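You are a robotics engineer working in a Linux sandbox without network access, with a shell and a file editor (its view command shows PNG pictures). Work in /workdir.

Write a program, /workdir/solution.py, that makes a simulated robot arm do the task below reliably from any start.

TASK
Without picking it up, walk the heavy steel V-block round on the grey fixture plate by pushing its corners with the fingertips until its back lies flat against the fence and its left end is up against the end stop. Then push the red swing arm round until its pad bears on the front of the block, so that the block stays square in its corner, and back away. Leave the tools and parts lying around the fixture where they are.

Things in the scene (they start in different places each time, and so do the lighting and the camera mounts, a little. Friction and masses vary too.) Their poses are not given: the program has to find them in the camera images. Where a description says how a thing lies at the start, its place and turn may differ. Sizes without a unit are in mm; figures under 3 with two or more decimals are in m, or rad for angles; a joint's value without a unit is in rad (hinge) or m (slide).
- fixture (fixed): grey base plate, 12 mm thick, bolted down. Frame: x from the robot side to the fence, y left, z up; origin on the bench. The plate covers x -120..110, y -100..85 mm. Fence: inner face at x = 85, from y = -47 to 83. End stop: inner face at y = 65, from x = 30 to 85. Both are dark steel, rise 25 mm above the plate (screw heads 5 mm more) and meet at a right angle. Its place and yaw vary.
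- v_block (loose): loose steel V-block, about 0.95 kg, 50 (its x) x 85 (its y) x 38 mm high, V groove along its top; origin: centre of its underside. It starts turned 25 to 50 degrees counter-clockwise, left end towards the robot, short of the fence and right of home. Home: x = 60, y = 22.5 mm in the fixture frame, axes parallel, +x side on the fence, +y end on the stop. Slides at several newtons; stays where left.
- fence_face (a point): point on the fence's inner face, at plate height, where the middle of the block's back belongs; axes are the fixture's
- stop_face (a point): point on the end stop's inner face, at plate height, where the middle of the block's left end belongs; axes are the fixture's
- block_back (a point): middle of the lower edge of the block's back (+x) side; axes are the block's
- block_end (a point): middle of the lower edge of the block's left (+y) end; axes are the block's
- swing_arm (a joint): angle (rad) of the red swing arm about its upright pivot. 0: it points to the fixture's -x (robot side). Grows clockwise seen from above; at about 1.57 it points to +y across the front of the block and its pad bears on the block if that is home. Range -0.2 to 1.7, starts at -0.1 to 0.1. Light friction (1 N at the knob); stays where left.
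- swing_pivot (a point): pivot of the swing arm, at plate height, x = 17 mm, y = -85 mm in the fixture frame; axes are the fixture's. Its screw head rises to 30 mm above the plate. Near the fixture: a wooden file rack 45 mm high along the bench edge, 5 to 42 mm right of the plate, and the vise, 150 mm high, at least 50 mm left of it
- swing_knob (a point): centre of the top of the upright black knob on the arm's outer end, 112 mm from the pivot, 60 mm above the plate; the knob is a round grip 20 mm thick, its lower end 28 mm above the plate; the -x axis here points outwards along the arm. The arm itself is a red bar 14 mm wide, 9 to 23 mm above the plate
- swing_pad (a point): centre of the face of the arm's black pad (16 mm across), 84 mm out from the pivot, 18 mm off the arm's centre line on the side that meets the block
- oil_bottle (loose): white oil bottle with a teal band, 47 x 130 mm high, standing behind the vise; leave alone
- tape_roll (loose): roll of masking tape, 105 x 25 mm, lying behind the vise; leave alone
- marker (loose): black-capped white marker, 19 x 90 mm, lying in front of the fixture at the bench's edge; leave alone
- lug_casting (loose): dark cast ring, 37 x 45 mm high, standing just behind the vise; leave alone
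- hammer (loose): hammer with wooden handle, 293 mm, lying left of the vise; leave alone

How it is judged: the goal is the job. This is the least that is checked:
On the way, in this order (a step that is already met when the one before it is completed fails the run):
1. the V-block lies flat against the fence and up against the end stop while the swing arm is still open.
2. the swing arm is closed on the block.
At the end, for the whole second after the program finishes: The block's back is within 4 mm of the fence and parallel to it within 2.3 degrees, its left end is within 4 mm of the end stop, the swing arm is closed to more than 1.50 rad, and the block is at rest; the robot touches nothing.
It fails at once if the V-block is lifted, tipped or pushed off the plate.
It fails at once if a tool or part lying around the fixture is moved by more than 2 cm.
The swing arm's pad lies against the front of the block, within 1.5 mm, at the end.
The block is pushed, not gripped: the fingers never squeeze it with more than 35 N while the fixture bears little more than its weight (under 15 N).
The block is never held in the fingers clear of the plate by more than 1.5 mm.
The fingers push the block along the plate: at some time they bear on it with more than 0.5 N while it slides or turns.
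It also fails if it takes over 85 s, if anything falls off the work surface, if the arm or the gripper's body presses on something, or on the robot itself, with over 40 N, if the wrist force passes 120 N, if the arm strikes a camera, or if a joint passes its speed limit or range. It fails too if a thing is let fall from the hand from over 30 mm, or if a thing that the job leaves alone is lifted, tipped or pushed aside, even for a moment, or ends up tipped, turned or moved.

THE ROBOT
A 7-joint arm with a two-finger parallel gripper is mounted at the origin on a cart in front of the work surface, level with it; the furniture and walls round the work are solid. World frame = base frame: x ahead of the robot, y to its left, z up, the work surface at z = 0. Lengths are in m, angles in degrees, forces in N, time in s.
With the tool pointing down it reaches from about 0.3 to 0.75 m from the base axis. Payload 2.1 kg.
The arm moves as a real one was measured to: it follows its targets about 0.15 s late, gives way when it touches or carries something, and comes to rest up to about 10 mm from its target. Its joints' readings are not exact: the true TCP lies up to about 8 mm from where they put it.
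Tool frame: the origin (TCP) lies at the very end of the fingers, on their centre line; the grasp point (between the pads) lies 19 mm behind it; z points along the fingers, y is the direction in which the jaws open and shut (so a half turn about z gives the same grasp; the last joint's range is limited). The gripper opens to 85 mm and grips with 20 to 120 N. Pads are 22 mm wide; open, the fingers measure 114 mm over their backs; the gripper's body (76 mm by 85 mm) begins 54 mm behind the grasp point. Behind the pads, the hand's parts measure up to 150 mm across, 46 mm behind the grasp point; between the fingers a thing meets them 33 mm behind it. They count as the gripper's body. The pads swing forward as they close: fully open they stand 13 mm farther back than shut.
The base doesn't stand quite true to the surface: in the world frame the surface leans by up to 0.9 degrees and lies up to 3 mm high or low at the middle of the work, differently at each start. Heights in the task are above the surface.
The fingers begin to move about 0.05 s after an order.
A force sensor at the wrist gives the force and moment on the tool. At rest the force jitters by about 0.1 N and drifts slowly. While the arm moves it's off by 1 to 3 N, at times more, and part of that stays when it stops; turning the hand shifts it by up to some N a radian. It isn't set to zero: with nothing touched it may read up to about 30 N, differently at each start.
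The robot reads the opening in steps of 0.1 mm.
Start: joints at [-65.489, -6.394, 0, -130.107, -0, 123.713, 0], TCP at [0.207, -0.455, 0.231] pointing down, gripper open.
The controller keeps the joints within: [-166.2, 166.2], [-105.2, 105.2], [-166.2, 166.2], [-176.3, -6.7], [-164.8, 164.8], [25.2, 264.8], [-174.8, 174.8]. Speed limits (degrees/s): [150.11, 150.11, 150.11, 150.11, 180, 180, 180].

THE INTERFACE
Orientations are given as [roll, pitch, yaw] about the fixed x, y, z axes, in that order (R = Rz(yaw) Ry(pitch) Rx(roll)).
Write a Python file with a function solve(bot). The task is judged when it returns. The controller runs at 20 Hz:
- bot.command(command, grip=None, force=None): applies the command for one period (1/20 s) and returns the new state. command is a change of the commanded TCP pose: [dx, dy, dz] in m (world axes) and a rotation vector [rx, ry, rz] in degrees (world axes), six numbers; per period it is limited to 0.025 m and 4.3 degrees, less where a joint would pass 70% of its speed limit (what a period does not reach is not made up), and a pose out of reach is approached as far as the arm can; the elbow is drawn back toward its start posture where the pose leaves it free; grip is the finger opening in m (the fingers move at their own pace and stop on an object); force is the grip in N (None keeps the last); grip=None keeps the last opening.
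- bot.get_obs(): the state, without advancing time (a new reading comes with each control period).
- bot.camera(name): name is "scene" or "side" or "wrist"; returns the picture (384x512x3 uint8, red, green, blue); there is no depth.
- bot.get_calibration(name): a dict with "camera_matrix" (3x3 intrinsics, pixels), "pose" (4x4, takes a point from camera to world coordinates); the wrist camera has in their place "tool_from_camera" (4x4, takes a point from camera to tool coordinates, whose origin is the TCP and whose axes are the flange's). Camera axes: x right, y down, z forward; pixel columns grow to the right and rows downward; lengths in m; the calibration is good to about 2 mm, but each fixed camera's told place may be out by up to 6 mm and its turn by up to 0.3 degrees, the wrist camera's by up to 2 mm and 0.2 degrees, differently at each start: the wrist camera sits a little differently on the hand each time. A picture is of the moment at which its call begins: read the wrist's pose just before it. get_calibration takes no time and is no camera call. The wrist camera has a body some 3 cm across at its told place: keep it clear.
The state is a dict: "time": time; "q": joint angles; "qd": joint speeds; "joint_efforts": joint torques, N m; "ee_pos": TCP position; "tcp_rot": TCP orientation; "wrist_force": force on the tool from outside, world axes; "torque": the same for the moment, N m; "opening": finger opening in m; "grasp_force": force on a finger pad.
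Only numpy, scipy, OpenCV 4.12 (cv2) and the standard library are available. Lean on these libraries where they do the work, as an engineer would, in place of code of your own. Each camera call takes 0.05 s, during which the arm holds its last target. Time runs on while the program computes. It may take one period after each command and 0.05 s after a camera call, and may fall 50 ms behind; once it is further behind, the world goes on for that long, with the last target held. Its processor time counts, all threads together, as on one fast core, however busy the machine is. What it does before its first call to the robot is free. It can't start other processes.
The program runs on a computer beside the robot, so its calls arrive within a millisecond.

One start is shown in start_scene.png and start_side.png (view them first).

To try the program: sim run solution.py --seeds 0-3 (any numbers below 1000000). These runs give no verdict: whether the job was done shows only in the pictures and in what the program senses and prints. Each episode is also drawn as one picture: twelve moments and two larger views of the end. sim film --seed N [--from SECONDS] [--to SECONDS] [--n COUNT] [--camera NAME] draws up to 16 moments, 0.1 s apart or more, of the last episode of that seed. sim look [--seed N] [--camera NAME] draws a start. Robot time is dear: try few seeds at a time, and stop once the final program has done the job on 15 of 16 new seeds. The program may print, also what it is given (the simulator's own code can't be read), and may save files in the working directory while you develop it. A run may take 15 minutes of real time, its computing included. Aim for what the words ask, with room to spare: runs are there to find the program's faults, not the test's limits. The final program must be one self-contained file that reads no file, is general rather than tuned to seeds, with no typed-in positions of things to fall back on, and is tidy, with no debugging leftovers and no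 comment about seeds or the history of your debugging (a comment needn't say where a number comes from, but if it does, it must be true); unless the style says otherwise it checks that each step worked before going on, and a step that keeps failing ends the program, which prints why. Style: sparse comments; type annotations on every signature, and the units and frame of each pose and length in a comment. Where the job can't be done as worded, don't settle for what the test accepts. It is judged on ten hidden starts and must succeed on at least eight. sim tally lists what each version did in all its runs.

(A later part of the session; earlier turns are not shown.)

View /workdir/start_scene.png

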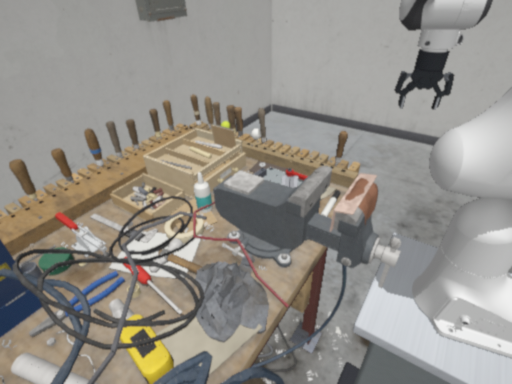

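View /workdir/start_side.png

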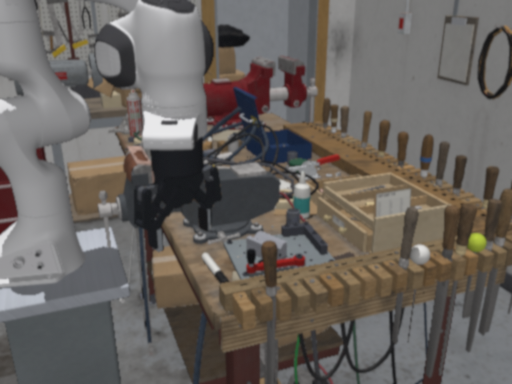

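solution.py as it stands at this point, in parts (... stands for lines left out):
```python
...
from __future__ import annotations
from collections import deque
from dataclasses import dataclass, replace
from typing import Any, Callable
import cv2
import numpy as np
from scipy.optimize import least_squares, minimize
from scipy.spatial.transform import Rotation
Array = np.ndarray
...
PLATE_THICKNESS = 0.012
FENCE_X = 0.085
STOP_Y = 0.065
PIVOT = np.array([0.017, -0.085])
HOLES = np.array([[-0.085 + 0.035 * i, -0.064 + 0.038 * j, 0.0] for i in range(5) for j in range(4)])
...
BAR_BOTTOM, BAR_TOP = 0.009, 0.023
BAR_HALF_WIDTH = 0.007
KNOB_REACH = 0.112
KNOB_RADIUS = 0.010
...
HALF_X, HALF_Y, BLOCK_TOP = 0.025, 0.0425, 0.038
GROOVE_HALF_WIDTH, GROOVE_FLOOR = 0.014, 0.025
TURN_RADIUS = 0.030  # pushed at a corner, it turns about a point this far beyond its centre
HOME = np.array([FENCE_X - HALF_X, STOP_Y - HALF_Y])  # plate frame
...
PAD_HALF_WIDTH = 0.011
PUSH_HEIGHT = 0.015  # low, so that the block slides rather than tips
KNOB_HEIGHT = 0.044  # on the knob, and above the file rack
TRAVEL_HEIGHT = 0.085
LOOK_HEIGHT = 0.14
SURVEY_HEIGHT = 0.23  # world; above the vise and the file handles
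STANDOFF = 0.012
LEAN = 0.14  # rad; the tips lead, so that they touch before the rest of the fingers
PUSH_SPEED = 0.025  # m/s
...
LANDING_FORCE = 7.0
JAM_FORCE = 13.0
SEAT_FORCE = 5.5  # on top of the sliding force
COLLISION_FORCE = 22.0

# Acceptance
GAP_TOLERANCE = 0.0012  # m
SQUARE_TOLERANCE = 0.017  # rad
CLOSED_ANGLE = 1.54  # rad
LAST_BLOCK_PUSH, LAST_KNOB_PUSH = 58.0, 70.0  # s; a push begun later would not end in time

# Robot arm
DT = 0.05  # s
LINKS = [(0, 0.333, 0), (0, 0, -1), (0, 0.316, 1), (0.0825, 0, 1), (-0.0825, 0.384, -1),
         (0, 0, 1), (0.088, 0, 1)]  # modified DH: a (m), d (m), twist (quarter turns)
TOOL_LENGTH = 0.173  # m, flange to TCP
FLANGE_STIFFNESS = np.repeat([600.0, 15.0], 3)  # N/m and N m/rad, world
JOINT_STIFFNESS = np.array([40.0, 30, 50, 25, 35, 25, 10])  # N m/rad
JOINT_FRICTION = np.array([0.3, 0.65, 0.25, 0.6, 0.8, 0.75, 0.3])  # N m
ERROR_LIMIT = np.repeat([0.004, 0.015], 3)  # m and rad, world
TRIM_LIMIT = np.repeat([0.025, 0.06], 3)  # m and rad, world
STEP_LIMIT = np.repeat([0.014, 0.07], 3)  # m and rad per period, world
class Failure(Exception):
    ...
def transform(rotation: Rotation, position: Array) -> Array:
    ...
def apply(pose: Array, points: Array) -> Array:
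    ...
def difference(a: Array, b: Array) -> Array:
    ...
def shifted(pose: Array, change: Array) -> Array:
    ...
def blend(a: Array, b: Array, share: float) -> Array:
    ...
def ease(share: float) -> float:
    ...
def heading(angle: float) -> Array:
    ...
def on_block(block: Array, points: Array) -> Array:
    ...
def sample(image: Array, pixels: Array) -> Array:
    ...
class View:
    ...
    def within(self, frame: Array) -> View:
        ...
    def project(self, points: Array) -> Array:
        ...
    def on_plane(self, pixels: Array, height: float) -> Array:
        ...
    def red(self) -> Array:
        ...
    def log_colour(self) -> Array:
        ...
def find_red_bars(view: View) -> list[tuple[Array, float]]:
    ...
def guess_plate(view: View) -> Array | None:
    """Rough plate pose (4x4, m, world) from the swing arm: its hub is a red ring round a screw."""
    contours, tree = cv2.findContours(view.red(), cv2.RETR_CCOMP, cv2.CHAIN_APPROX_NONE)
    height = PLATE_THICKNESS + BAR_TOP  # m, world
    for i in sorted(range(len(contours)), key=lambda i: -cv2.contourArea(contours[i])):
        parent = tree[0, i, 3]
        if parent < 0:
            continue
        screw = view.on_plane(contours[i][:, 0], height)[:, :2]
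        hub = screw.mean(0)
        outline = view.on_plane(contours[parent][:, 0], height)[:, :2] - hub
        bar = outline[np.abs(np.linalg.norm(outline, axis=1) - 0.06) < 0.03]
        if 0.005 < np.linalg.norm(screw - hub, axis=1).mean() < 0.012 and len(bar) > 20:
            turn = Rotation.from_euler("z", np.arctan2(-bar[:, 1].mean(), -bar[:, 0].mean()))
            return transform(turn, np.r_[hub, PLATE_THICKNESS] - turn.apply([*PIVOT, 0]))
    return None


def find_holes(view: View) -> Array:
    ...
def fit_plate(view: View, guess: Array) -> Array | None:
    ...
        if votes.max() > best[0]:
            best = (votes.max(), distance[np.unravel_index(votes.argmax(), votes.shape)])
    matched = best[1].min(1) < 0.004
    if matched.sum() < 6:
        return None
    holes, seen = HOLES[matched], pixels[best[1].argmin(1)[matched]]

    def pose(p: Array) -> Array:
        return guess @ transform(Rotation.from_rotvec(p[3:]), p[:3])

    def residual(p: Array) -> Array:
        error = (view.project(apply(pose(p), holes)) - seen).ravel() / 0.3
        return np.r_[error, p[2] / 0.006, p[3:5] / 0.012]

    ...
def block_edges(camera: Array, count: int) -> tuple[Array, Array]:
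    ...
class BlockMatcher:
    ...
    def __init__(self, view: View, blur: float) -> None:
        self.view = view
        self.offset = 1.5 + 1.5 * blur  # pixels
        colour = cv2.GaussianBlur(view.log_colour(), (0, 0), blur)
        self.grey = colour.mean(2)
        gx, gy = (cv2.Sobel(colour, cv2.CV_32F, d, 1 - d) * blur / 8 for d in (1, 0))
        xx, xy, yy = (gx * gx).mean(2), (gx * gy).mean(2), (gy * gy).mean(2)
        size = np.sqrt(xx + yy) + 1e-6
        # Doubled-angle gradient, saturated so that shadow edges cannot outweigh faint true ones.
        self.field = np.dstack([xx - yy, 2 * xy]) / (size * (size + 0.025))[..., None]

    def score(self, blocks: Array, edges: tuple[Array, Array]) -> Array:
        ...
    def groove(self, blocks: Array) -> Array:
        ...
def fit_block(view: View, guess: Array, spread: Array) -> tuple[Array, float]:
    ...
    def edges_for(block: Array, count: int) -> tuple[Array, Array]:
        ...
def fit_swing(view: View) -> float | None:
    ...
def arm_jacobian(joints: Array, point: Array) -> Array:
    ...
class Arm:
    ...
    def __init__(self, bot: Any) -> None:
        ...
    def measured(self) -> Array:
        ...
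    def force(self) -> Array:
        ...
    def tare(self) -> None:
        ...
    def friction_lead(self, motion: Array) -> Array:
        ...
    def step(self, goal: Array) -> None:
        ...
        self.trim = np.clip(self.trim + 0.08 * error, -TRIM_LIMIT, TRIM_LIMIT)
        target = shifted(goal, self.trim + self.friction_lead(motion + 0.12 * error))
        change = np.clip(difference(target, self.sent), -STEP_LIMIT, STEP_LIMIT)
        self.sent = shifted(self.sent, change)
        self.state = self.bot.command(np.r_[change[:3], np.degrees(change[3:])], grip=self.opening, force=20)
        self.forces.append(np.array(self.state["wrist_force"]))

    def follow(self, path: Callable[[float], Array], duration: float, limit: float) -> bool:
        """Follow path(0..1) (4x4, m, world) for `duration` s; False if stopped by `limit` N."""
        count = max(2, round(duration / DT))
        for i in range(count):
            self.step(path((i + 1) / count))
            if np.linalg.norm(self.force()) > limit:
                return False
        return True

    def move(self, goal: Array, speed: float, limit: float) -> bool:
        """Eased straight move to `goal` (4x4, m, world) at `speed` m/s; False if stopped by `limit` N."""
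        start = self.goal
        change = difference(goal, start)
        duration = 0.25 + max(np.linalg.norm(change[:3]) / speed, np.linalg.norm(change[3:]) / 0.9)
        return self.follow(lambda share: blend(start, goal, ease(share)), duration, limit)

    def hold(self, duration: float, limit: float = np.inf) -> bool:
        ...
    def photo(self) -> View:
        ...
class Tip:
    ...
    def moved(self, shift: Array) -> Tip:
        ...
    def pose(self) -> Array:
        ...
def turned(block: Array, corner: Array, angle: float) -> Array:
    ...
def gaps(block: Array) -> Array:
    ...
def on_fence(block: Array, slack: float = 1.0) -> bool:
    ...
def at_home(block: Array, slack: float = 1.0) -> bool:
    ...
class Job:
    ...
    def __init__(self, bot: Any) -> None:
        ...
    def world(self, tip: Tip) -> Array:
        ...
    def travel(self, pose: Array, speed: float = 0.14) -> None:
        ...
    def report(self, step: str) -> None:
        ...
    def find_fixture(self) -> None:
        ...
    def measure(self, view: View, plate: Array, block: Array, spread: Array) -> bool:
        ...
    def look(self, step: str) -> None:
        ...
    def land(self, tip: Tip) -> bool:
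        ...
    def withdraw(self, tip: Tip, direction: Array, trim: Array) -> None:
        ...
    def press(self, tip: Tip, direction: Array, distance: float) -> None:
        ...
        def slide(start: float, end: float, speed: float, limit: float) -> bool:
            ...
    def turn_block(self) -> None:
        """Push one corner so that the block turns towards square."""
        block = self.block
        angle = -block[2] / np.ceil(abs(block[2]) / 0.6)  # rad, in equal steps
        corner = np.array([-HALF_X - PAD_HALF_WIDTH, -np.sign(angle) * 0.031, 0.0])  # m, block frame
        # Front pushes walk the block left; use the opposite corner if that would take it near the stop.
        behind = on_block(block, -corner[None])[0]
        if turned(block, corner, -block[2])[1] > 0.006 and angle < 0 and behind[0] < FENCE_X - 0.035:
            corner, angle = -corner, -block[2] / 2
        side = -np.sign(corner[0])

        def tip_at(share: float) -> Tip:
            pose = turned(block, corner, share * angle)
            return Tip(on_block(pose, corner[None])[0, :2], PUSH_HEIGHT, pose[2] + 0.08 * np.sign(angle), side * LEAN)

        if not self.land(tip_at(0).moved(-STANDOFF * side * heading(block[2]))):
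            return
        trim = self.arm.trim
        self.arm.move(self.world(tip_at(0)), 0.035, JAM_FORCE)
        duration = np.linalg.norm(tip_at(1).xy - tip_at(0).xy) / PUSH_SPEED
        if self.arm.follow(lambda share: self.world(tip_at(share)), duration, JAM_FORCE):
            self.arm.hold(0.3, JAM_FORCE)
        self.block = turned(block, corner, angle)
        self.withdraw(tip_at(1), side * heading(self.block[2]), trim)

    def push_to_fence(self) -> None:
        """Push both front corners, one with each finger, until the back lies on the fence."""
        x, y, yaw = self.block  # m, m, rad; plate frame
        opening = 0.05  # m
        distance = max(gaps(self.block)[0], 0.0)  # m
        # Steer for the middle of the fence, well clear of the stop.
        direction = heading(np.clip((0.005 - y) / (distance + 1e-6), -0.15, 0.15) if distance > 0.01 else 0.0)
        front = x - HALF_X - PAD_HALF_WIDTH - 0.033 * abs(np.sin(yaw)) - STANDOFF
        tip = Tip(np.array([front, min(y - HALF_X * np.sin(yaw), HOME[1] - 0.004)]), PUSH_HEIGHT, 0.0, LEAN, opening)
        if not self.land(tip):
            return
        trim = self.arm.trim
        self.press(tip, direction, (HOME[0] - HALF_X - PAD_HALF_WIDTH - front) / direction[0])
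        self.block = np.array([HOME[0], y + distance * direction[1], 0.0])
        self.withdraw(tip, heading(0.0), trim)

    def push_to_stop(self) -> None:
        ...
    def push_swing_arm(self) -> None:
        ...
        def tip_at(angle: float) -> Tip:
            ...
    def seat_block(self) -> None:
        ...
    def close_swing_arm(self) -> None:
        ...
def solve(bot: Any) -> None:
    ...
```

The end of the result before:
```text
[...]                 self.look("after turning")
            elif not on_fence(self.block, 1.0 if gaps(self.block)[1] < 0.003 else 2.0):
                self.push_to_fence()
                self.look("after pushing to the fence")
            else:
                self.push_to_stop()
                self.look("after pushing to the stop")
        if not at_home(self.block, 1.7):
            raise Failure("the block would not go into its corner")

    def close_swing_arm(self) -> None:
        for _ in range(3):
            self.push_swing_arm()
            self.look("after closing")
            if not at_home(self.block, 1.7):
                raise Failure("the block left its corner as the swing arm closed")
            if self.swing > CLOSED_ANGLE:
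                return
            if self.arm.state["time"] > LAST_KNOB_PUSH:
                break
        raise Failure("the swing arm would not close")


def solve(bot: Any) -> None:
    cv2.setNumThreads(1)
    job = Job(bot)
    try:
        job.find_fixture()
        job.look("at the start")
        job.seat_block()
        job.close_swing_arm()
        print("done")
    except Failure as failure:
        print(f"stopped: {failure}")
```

```bash
cd /workdir; python3 - <<'E'
v=open('solution.py').read()
def rep(a,b):
    global v
    assert v.count(a)==1,a
    v=v.replace(a,b)
rep("        self.offset = 1.5 + 1.5 * blur  # pixels\n","")
rep("CLOSED_ANGLE = 1.54  # rad","CLOSED_ANGLE = 1.562  # rad")
rep("# Steer for the middle of the fence, well clear of the stop.","# Steer so that the whole back meets the fence, well clear of the stop.")
rep("        front = x - HALF_X - PAD_HALF_WIDTH - 0.033 * abs(np.sin(yaw)) - STANDOFF\n","        front = x - HALF_X - PAD_HALF_WIDTH - 0.033 * abs(np.sin(yaw)) - STANDOFF  # m, plate frame\n")
rep("    def pose(p: Array) -> Array:\n","    def pose(p: Array) -> Array:  # p: shift (m) and rotation vector (rad), guessed plate frame\n")
rep("        return np.r_[error, p[2] / 0.006, p[3:5] / 0.012]\n","        return np.r_[error, p[2] / 0.006, p[3:5] / 0.012]  # height (m) and tilt (rad) stay near the guess\n")
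rep("        block = self.block\n","        block = self.block  # m, m, rad; plate frame\n")
rep("        behind = on_block(block, -corner[None])[0]\n","        behind = on_block(block, -corner[None])[0]  # m, plate frame\n")
rep("limit: float) -> bool:\n            return self.arm.follow(lambda share: self.world(tip.moved","limit: float) -> bool:  # m, m, m/s, N\n            return self.arm.follow(lambda share: self.world(tip.moved")
rep("[:, :2] - hub\n","[:, :2] - hub  # m from the hub, world axes\n")
open('solution.py','w').write(v)
E
awk 'length>120' solution.py; sim run solution.py --seeds 100-107
```

```text
seed 100: ran (54.66 s, 1.41 s of it while the program computed)
  peaks (forces smoothed over 0.04 s; joint_speed as a share of its limit): {'wrist_N': 12.25, 'joint_speed': 0.47}
  printed:
     4.9 s  at the start: 69.4 mm to the fence, 29.5 mm to the stop, turned 47.8 deg, swing arm -0.04 rad
    13.2 s  after turning: 60.2 mm to the fence, 22.9 mm to the stop, turned 22.9 deg, swing arm -0.04 rad
    21.4 s  after turning: 49.7 mm to the fence, 20.0 mm to the stop, turned -2.5 deg, swing arm -0.04 rad
    30.5 s  after pushing to the fence: -0.0 mm to the fence, 16.4 mm to the stop, turned -0.0 deg, swing arm -0.04 rad
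    40.6 s  after pushing to the stop: 0.1 mm to the fence, 0.1 mm to the stop, turned 0.0 deg, swing arm -0.04 rad
    53.2 s  after closing: -0.0 mm to the fence, 0.3 mm to the stop, turned 0.1 deg, swing arm 1.58 rad
    done
seed 101: ran (62.48 s, 1.73 s of it while the program computed)
  peaks (forces smoothed over 0.04 s; joint_speed as a share of its limit): {'wrist_N': 11.99, 'joint_speed': 0.45}
  printed:
     4.7 s  at the start: 91.1 mm to the fence, 38.3 mm to the stop, turned 39.9 deg, swing arm 0.02 rad
    12.9 s  after turning: 83.1 mm to the fence, 33.4 mm to the stop, turned 19.2 deg, swing arm 0.02 rad
    21.0 s  after turning: 74.5 mm to the fence, 31.0 mm to the stop, turned -2.1 deg, swing arm 0.02 rad
    31.2 s  after pushing to the fence: 0.2 mm to the fence, 18.6 mm to the stop, turned -0.1 deg, swing arm 0.01 rad
    41.4 s  after pushing to the stop: 1.2 mm to the fence, -0.1 mm to the stop, turned 0.1 deg, swing arm 0.01 rad
    48.2 s  after pushing to the fence: 0.4 mm to the fence, 0.1 mm to the stop, turned 0.2 deg, swing arm 0.01 rad
    60.6 s  after closing: 0.2 mm to the fence, 0.2 mm to the stop, turned -0.0 deg, swing arm 1.58 rad
    done
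seed 102: ran (54.34 s, 1.34 s of it while the program computed)
  peaks (forces smoothed over 0.04 s; joint_speed as a share of its limit): {'wrist_N': 12.68, 'joint_speed': 0.46}
  printed:
     4.7 s  at the start: 74.5 mm to the fence, 31.0 mm to the stop, turned 38.8 deg, swing arm 0.10 rad
    12.8 s  after turning: 67.5 mm to the fence, 27.0 mm to the stop, turned 19.9 deg, swing arm 0.10 rad
    21.0 s  after turning: 59.0 mm to the fence, 25.1 mm to the stop, turned 0.0 deg, swing arm 0.10 rad
    30.6 s  after pushing to the fence: -0.0 mm to the fence, 17.5 mm to the stop, turned -0.2 deg, swing arm 0.10 rad
    40.8 s  after pushing to the stop: 0.4 mm to the fence, 0.3 mm to the stop, turned -0.1 deg, swing arm 0.09 rad
    52.9 s  after closing: 0.2 mm to the fence, 0.4 mm to the stop, turned 0.0 deg, swing arm 1.58 rad
    done
seed 103: ran (56.23 s, 1.43 s of it while the program computed)
  peaks (forces smoothed over 0.04 s; joint_speed as a share of its limit): {'wrist_N': 12.13, 'joint_speed': 0.46}
  printed:
     4.7 s  at the start: 95.4 mm to the fence, 22.4 mm to the stop, turned 48.4 deg, swing arm -0.10 rad
    12.6 s  after turning: 105.3 mm to the fence, 28.2 mm to the stop, turned 21.7 deg, swing arm -0.10 rad
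    20.7 s  after turning: 95.1 mm to the fence, 26.2 mm to the stop, turned -2.0 deg, swing arm -0.10 rad
    31.9 s  after pushing to the fence: -0.0 mm to the fence, 16.6 mm to the stop, turned -0.2 deg, swing arm -0.10 rad
    42.0 s  after pushing to the stop: 0.3 mm to the fence, -0.0 mm to the stop, turned 0.1 deg, swing arm -0.10 rad
    54.8 s  after closing: 0.0 mm to the fence, 0.0 mm to the stop, turned -0.0 deg, swing arm 1.58 rad
    done
seed 104: ran (54.36 s, 1.16 s of it while the program computed)
  peaks (forces smoothed over 0.04 s; joint_speed as a share of its limit): {'wrist_N': 12.33, 'joint_speed': 0.45}
  printed:
     4.3 s  at the start: 84.6 mm to the fence, 23.7 mm to the stop, turned 35.3 deg, swing arm 0.03 rad
    12.4 s  after turning: 76.9 mm to the fence, 20.3 mm to the stop, turned 17.5 deg, swing arm 0.03 rad
    20.4 s  after turning: 69.0 mm to the fence, 17.9 mm to the stop, turned -1.9 deg, swing arm 0.03 rad
    30.5 s  after pushing to the fence: 0.3 mm to the fence, 16.4 mm to the stop, turned -0.2 deg, swing arm 0.03 rad
    40.7 s  after pushing to the stop: 0.4 mm to the fence, 0.2 mm to the stop, turned -0.1 deg, swing arm 0.03 rad
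    52.9 s  after closing: 0.2 mm to the fence, 0.1 mm to the stop, turned -0.0 deg, swing arm 1.58 rad
    done
seed 105: ran (55.01 s, 1.01 s of it while the program computed)
  peaks (forces smoothed over 0.04 s; joint_speed as a share of its limit): {'wrist_N': 12.23, 'joint_speed': 0.45}
  printed:
     4.5 s  at the start: 84.6 mm to the fence, 31.1 mm to the stop, turned 34.7 deg, swing arm -0.05 rad
    12.5 s  after turning: 78.3 mm to the fence, 27.6 mm to the stop, turned 17.7 deg, swing arm -0.05 rad
    20.6 s  after turning: 71.3 mm to the fence, 25.3 mm to the stop, turned -0.3 deg, swing arm -0.05 rad
    30.7 s  after pushing to the fence: 0.1 mm to the fence, 18.3 mm to the stop, turned -0.0 deg, swing arm -0.05 rad
    40.8 s  after pushing to the stop: 1.2 mm to the fence, 0.1 mm to the stop, turned 0.1 deg, swing arm -0.05 rad
    53.6 s  after closing: 0.2 mm to the fence, 0.6 mm to the stop, turned 0.4 deg, swing arm 1.58 rad
    done
seed 106: ran (55.47 s, 1.17 s of it while the program computed)
  peaks (forces smoothed over 0.04 s; joint_speed as a share of its limit): {'wrist_N': 12.06, 'joint_speed': 0.46}
  printed:
     5.2 s  at the start: 84.5 mm to the fence, 20.5 mm to the stop, turned 36.6 deg, swing arm 0.01 rad
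    12.7 s  after turning: 92.7 mm to the fence, 24.4 mm to the stop, turned 15.1 deg, swing arm 0.01 rad
    20.6 s  after turning: 86.6 mm to the fence, 22.4 mm to the stop, turned -0.5 deg, swing arm 0.01 rad
    31.4 s  after pushing to the fence: 0.2 mm to the fence, 17.1 mm to the stop, turned -0.0 deg, swing arm 0.01 rad
    41.6 s  after pushing to the stop: 0.3 mm to the fence, 0.2 mm to the stop, turned -0.0 deg, swing arm 0.01 rad
    54.0 s  after closing: 0.2 mm to the fence, 0.1 mm to the stop, turned -0.0 deg, swing arm 1.58 rad
    done
seed 107: ran (55.58 s, 1.12 s of it while the program computed)
  peaks (forces smoothed over 0.04 s; joint_speed as a share of its limit): {'wrist_N': 11.41, 'joint_speed': 0.46}
  printed:
     4.3 s  at the start: 80.7 mm to the fence, 40.4 mm to the stop, turned 48.2 deg, swing arm -0.07 rad
    12.7 s  after turning: 71.9 mm to the fence, 34.0 mm to the stop, turned 24.0 deg, swing arm -0.07 rad
    21.0 s  after turning: 61.2 mm to the fence, 32.3 mm to the stop, turned -0.5 deg, swing arm -0.07 rad
    30.7 s  after pushing to the fence: 0.1 mm to the fence, 24.7 mm to the stop, turned 0.0 deg, swing arm -0.07 rad
    41.1 s  after pushing to the stop: 1.1 mm to the fence, -0.2 mm to the stop, turned 0.1 deg, swing arm -0.07 rad
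    54.0 s  after closing: 0.2 mm to the fence, 0.1 mm to the stop, turned 0.3 deg, swing arm 1.58 rad
    done
seed 100 drawn, picture: /workdir/pics/film_28_100.png
seed 101 drawn, picture: /workdir/pics/film_28_101.png
seed 102 drawn, picture: /workdir/pics/film_28_102.png
seed 103 drawn, picture: /workdir/pics/film_28_103.png
seed 104 drawn, picture: /workdir/pics/film_28_104.png
seed 105 drawn, picture: /workdir/pics/film_28_105.png
seed 106 drawn, picture: /workdir/pics/film_28_106.png
seed 107 drawn, picture: /workdir/pics/film_28_107.png
8 run
```

```bash
cd /workdir; sim run solution.py --seeds 108-115 | grep -v -e "after turning" -e printed; sim tally; python3 -c "
import cv2,glob,numpy as np
f=sorted(glob.glob('pics/film_*_1[01][0-9].png'),key=lambda s:s[-7:]);print(len(f))
v=[cv2.resize(cv2.imread(x)[675:,:600],(480,360),interpolation=cv2.INTER_AREA) for x in f]
cv2.imwrite('pics/ends.png',np.vstack([np.hstack(v[i:i+4]) for i in range(0,16,4)]))"
```

View /workdir/pics/ends.png

View /workdir/pics/film_28_103.png

```text
seed 108: ran (54.3 s, 1.25 s of it while the program computed)
  peaks (forces smoothed over 0.04 s; joint_speed as a share of its limit): {'wrist_N': 11.83, 'joint_speed': 0.45}
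     4.3 s  at the start: 68.5 mm to the fence, 29.2 mm to the stop, turned 44.6 deg, swing arm -0.03 rad
    29.8 s  after pushing to the fence: -0.0 mm to the fence, 16.0 mm to the stop, turned -0.0 deg, swing arm -0.03 rad
    39.9 s  after pushing to the stop: 0.6 mm to the fence, 0.2 mm to the stop, turned 0.1 deg, swing arm -0.03 rad
    52.5 s  after closing: 0.1 mm to the fence, 0.4 mm to the stop, turned 0.1 deg, swing arm 1.57 rad
    done
seed 109: ran (54.58 s, 1.38 s of it while the program computed)
  peaks (forces smoothed over 0.04 s; joint_speed as a share of its limit): {'wrist_N': 10.6, 'joint_speed': 0.45}
     4.4 s  at the start: 74.2 mm to the fence, 26.6 mm to the stop, turned 36.1 deg, swing arm -0.01 rad
    30.3 s  after pushing to the fence: 0.4 mm to the fence, 17.1 mm to the stop, turned -0.0 deg, swing arm -0.01 rad
    40.4 s  after pushing to the stop: 0.5 mm to the fence, 0.1 mm to the stop, turned 0.2 deg, swing arm -0.01 rad
    52.9 s  after closing: 0.2 mm to the fence, -0.0 mm to the stop, turned -0.1 deg, swing arm 1.58 rad
    done
seed 110: ran (48.11 s, 0.96 s of it while the program computed)
  peaks (forces smoothed over 0.04 s; joint_speed as a share of its limit): {'wrist_N': 12.85, 'joint_speed': 0.47}
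     4.2 s  at the start: 94.0 mm to the fence, 39.1 mm to the stop, turned 30.4 deg, swing arm -0.05 rad
    23.4 s  after pushing to the fence: 0.3 mm to the fence, 23.7 mm to the stop, turned 0.0 deg, swing arm -0.05 rad
    33.8 s  after pushing to the stop: 0.8 mm to the fence, -0.0 mm to the stop, turned -0.1 deg, swing arm -0.05 rad
    46.7 s  after closing: 0.3 mm to the fence, -0.0 mm to the stop, turned -0.0 deg, swing arm 1.58 rad
    done
seed 111: ran (56.35 s, 1.85 s of it while the program computed)
  peaks (forces smoothed over 0.04 s; joint_speed as a share of its limit): {'wrist_N': 12.02, 'joint_speed': 0.45}
     4.4 s  at the start: 92.7 mm to the fence, 37.0 mm to the stop, turned 46.0 deg, swing arm -0.06 rad
    31.4 s  after pushing to the fence: -0.1 mm to the fence, 17.4 mm to the stop, turned 0.1 deg, swing arm -0.06 rad
    41.5 s  after pushing to the stop: 0.2 mm to the fence, 0.1 mm to the stop, turned -0.1 deg, swing arm -0.06 rad
    54.3 s  after closing: 0.1 mm to the fence, -0.3 mm to the stop, turned -0.0 deg, swing arm 1.58 rad
    done
seed 112: ran (47.78 s, 1.08 s of it while the program computed)
  peaks (forces smoothed over 0.04 s; joint_speed as a share of its limit): {'wrist_N': 11.31, 'joint_speed': 0.46}
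     4.2 s  at the start: 93.8 mm to the fence, 30.1 mm to the stop, turned 32.0 deg, swing arm -0.04 rad
    23.7 s  after pushing to the fence: 0.1 mm to the fence, 16.9 mm to the stop, turned -0.1 deg, swing arm -0.04 rad
    33.6 s  after pushing to the stop: 0.5 mm to the fence, 0.2 mm to the stop, turned 0.5 deg, swing arm -0.04 rad
    46.3 s  after closing: 0.1 mm to the fence, 0.2 mm to the stop, turned 0.3 deg, swing arm 1.58 rad
    done
seed 113: ran (48.23 s, 1.28 s of it while the program computed)
  peaks (forces smoothed over 0.04 s; joint_speed as a share of its limit): {'wrist_N': 12.39, 'joint_speed': 0.46}
     4.4 s  at the start: 84.5 mm to the fence, 26.6 mm to the stop, turned 32.5 deg, swing arm -0.09 rad
    23.5 s  after pushing to the fence: 0.1 mm to the fence, 18.0 mm to the stop, turned -0.3 deg, swing arm -0.09 rad
    33.8 s  after pushing to the stop: 0.5 mm to the fence, 0.1 mm to the stop, turned 0.2 deg, swing arm -0.09 rad
    46.8 s  after closing: 0.2 mm to the fence, 0.3 mm to the stop, turned -0.0 deg, swing arm 1.58 rad
    done
seed 114: ran (55.92 s, 1.17 s of it while the program computed)
  peaks (forces smoothed over 0.04 s; joint_speed as a share of its limit): {'wrist_N': 10.88, 'joint_speed': 0.47}
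     4.4 s  at the start: 95.8 mm to the fence, 40.4 mm to the stop, turned 48.5 deg, swing arm -0.08 rad
    31.5 s  after pushing to the fence: 0.0 mm to the fence, 20.3 mm to the stop, turned 0.1 deg, swing arm -0.08 rad
    41.7 s  after pushing to the stop: 1.0 mm to the fence, 0.1 mm to the stop, turned 0.1 deg, swing arm -0.08 rad
    54.4 s  after closing: 0.2 mm to the fence, 0.3 mm to the stop, turned 0.1 deg, swing arm 1.58 rad
    done
seed 115: ran (55.46 s, 0.96 s of it while the program computed)
  peaks (forces smoothed over 0.04 s; joint_speed as a share of its limit): {'wrist_N': 11.74, 'joint_speed': 0.46}
     4.3 s  at the start: 95.8 mm to the fence, 39.1 mm to the stop, turned 34.9 deg, swing arm -0.06 rad
    30.9 s  after pushing to the fence: 0.3 mm to the fence, 22.7 mm to the stop, turned 0.1 deg, swing arm -0.06 rad
    41.3 s  after pushing to the stop: 0.6 mm to the fence, -0.0 mm to the stop, turned 0.1 deg, swing arm -0.06 rad
    54.0 s  after closing: 0.3 mm to the fence, -0.1 mm to the stop, turned 0.3 deg, swing arm 1.58 rad
    done
seed 108 drawn, picture: /workdir/pics/film_36_108.png
seed 109 drawn, picture: /workdir/pics/film_36_109.png
seed 110 drawn, picture: /workdir/pics/film_36_110.png
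seed 111 drawn, picture: /workdir/pics/film_36_111.png
seed 112 drawn, picture: /workdir/pics/film_36_112.png
seed 113 drawn, picture: /workdir/pics/film_36_113.png
seed 114 drawn, picture: /workdir/pics/film_36_114.png
seed 115 drawn, picture: /workdir/pics/film_36_115.png
8 run
version 1, p0.py: 1 runs, on seeds 1; peak wrist force 0 N, highest fall 0 mm, largest shift of a thing to be left alone 0 mm
version 2, p1.py: 2 runs, on seeds 1-2; peak wrist force 1 N, highest fall 0 mm, largest shift of a thing to be left alone 0 mm
version 3, p2.py: 8 runs, on seeds 3-10; peak wrist force 1 N, highest fall 0 mm, largest shift of a thing to be left alone 0 mm
version 4, dev.py: 1 runs, on seeds 4; peak wrist force 2 N, highest fall 0 mm, largest shift of a thing to be left alone 0 mm
version 5, dev.py: 1 runs, on seeds 4; peak wrist force 3 N, highest fall 0 mm, largest shift of a thing to be left alone 0 mm
version 6, dev.py: 1 runs, on seeds 4; peak wrist force 3 N, highest fall 0 mm, largest shift of a thing to be left alone 0 mm
version 7, dev.py: 1 runs, on seeds 3; peak wrist force 15 N, highest fall 0 mm, largest shift of a thing to be left alone 0 mm
version 8, dev.py: 3 runs, on seeds 5-7; peak wrist force 12 N, highest fall 0 mm, largest shift of a thing to be left alone 0 mm
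version 9, dev.py: 2 runs, on seeds 1,8; peak wrist force 12 N, highest fall 0 mm, largest shift of a thing to be left alone 0 mm
version 10, solution.py as it stands: 16 runs, on seeds 100-115; peak wrist force 13 N, highest fall 0 mm, largest shift of a thing to be left alone 0 mm
16
```

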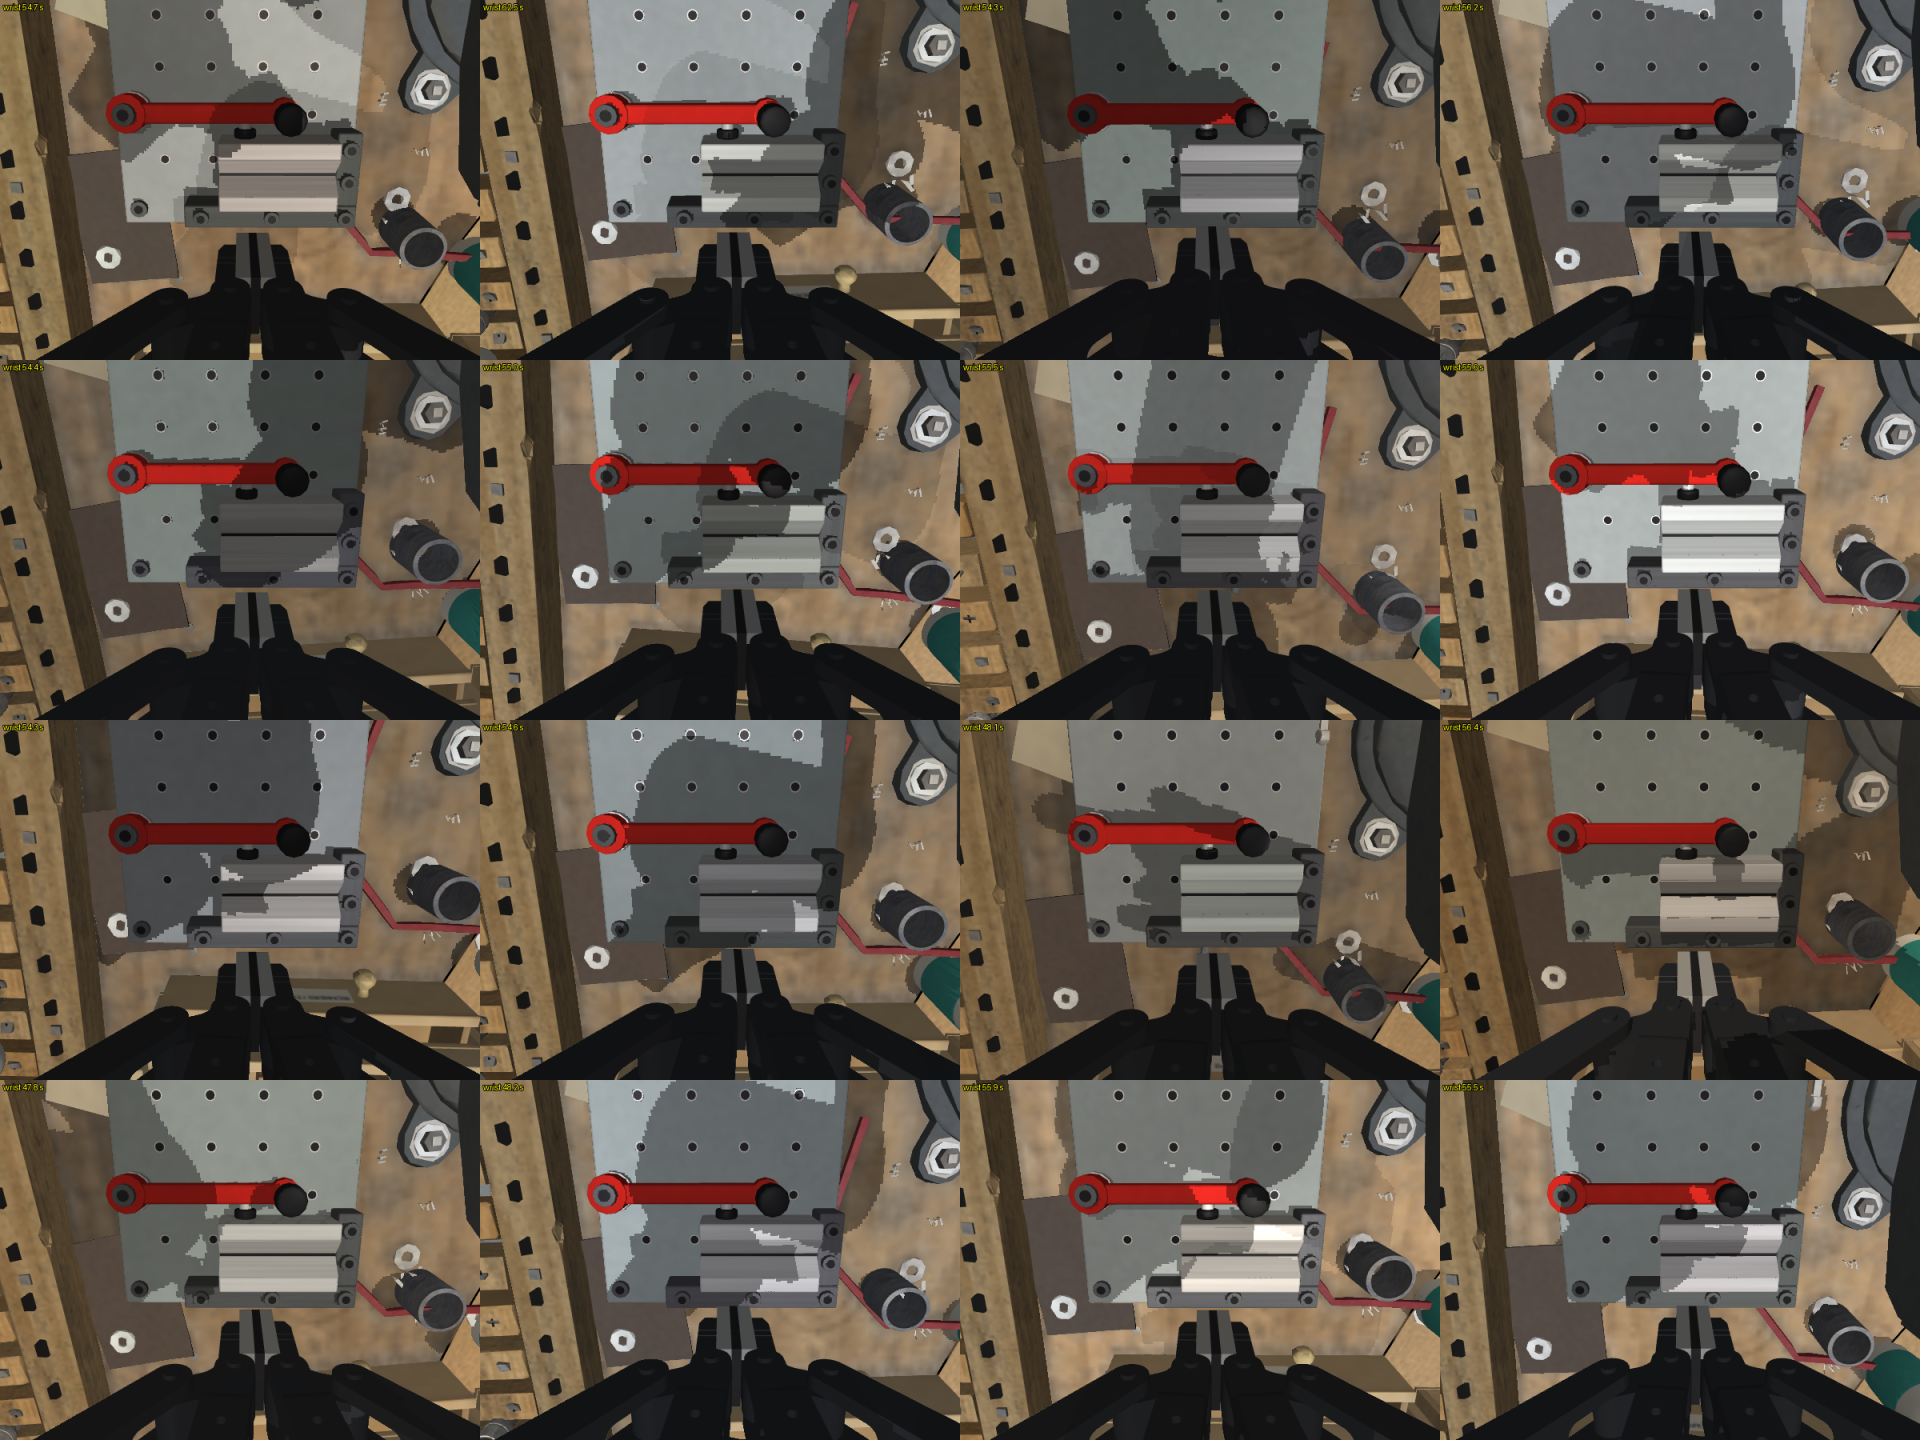

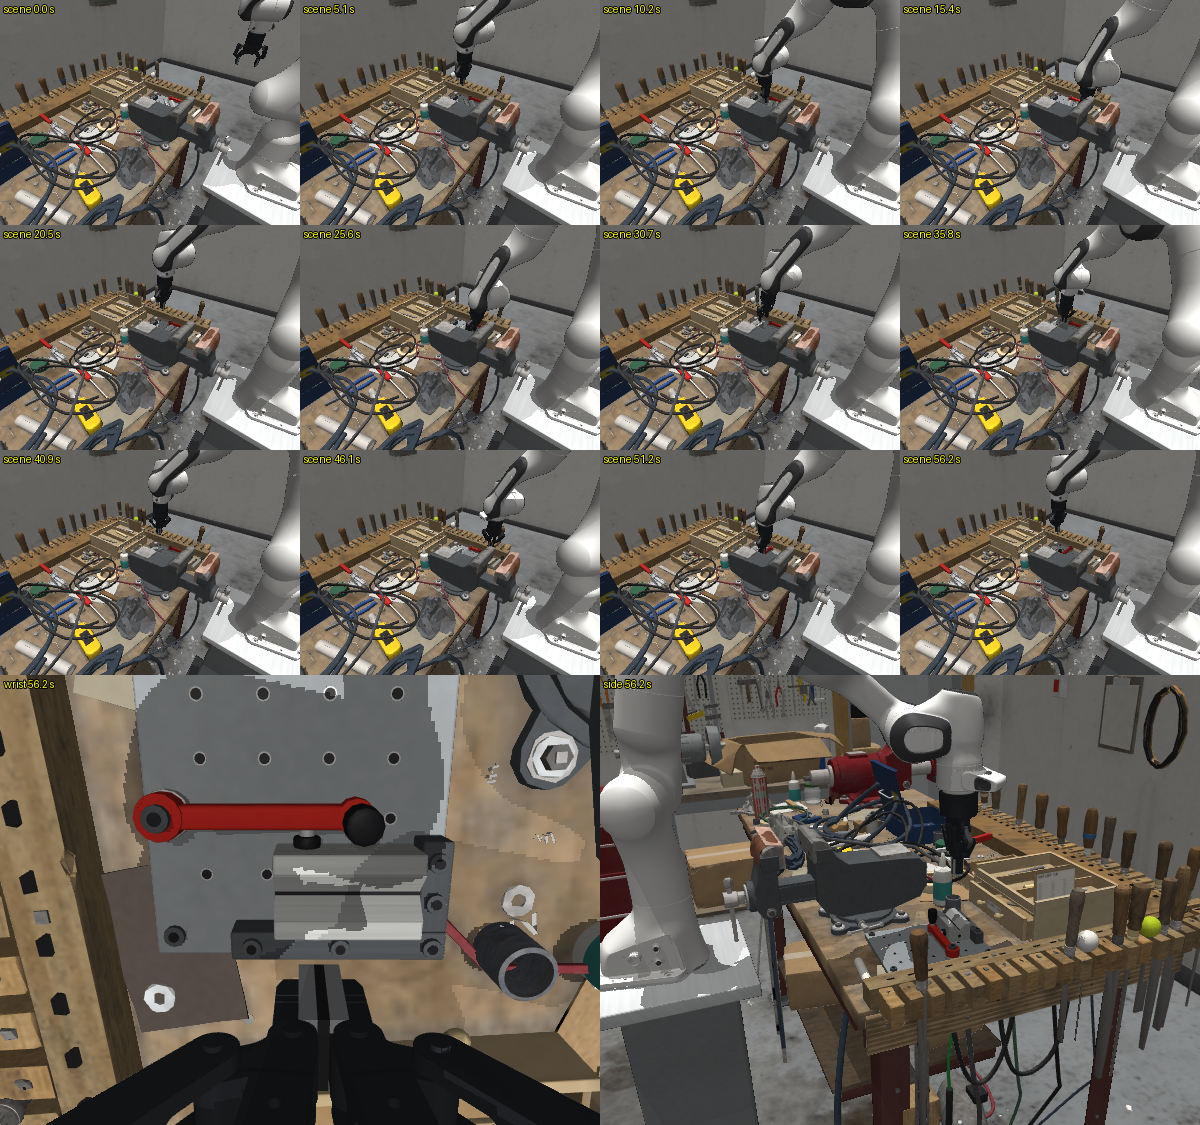

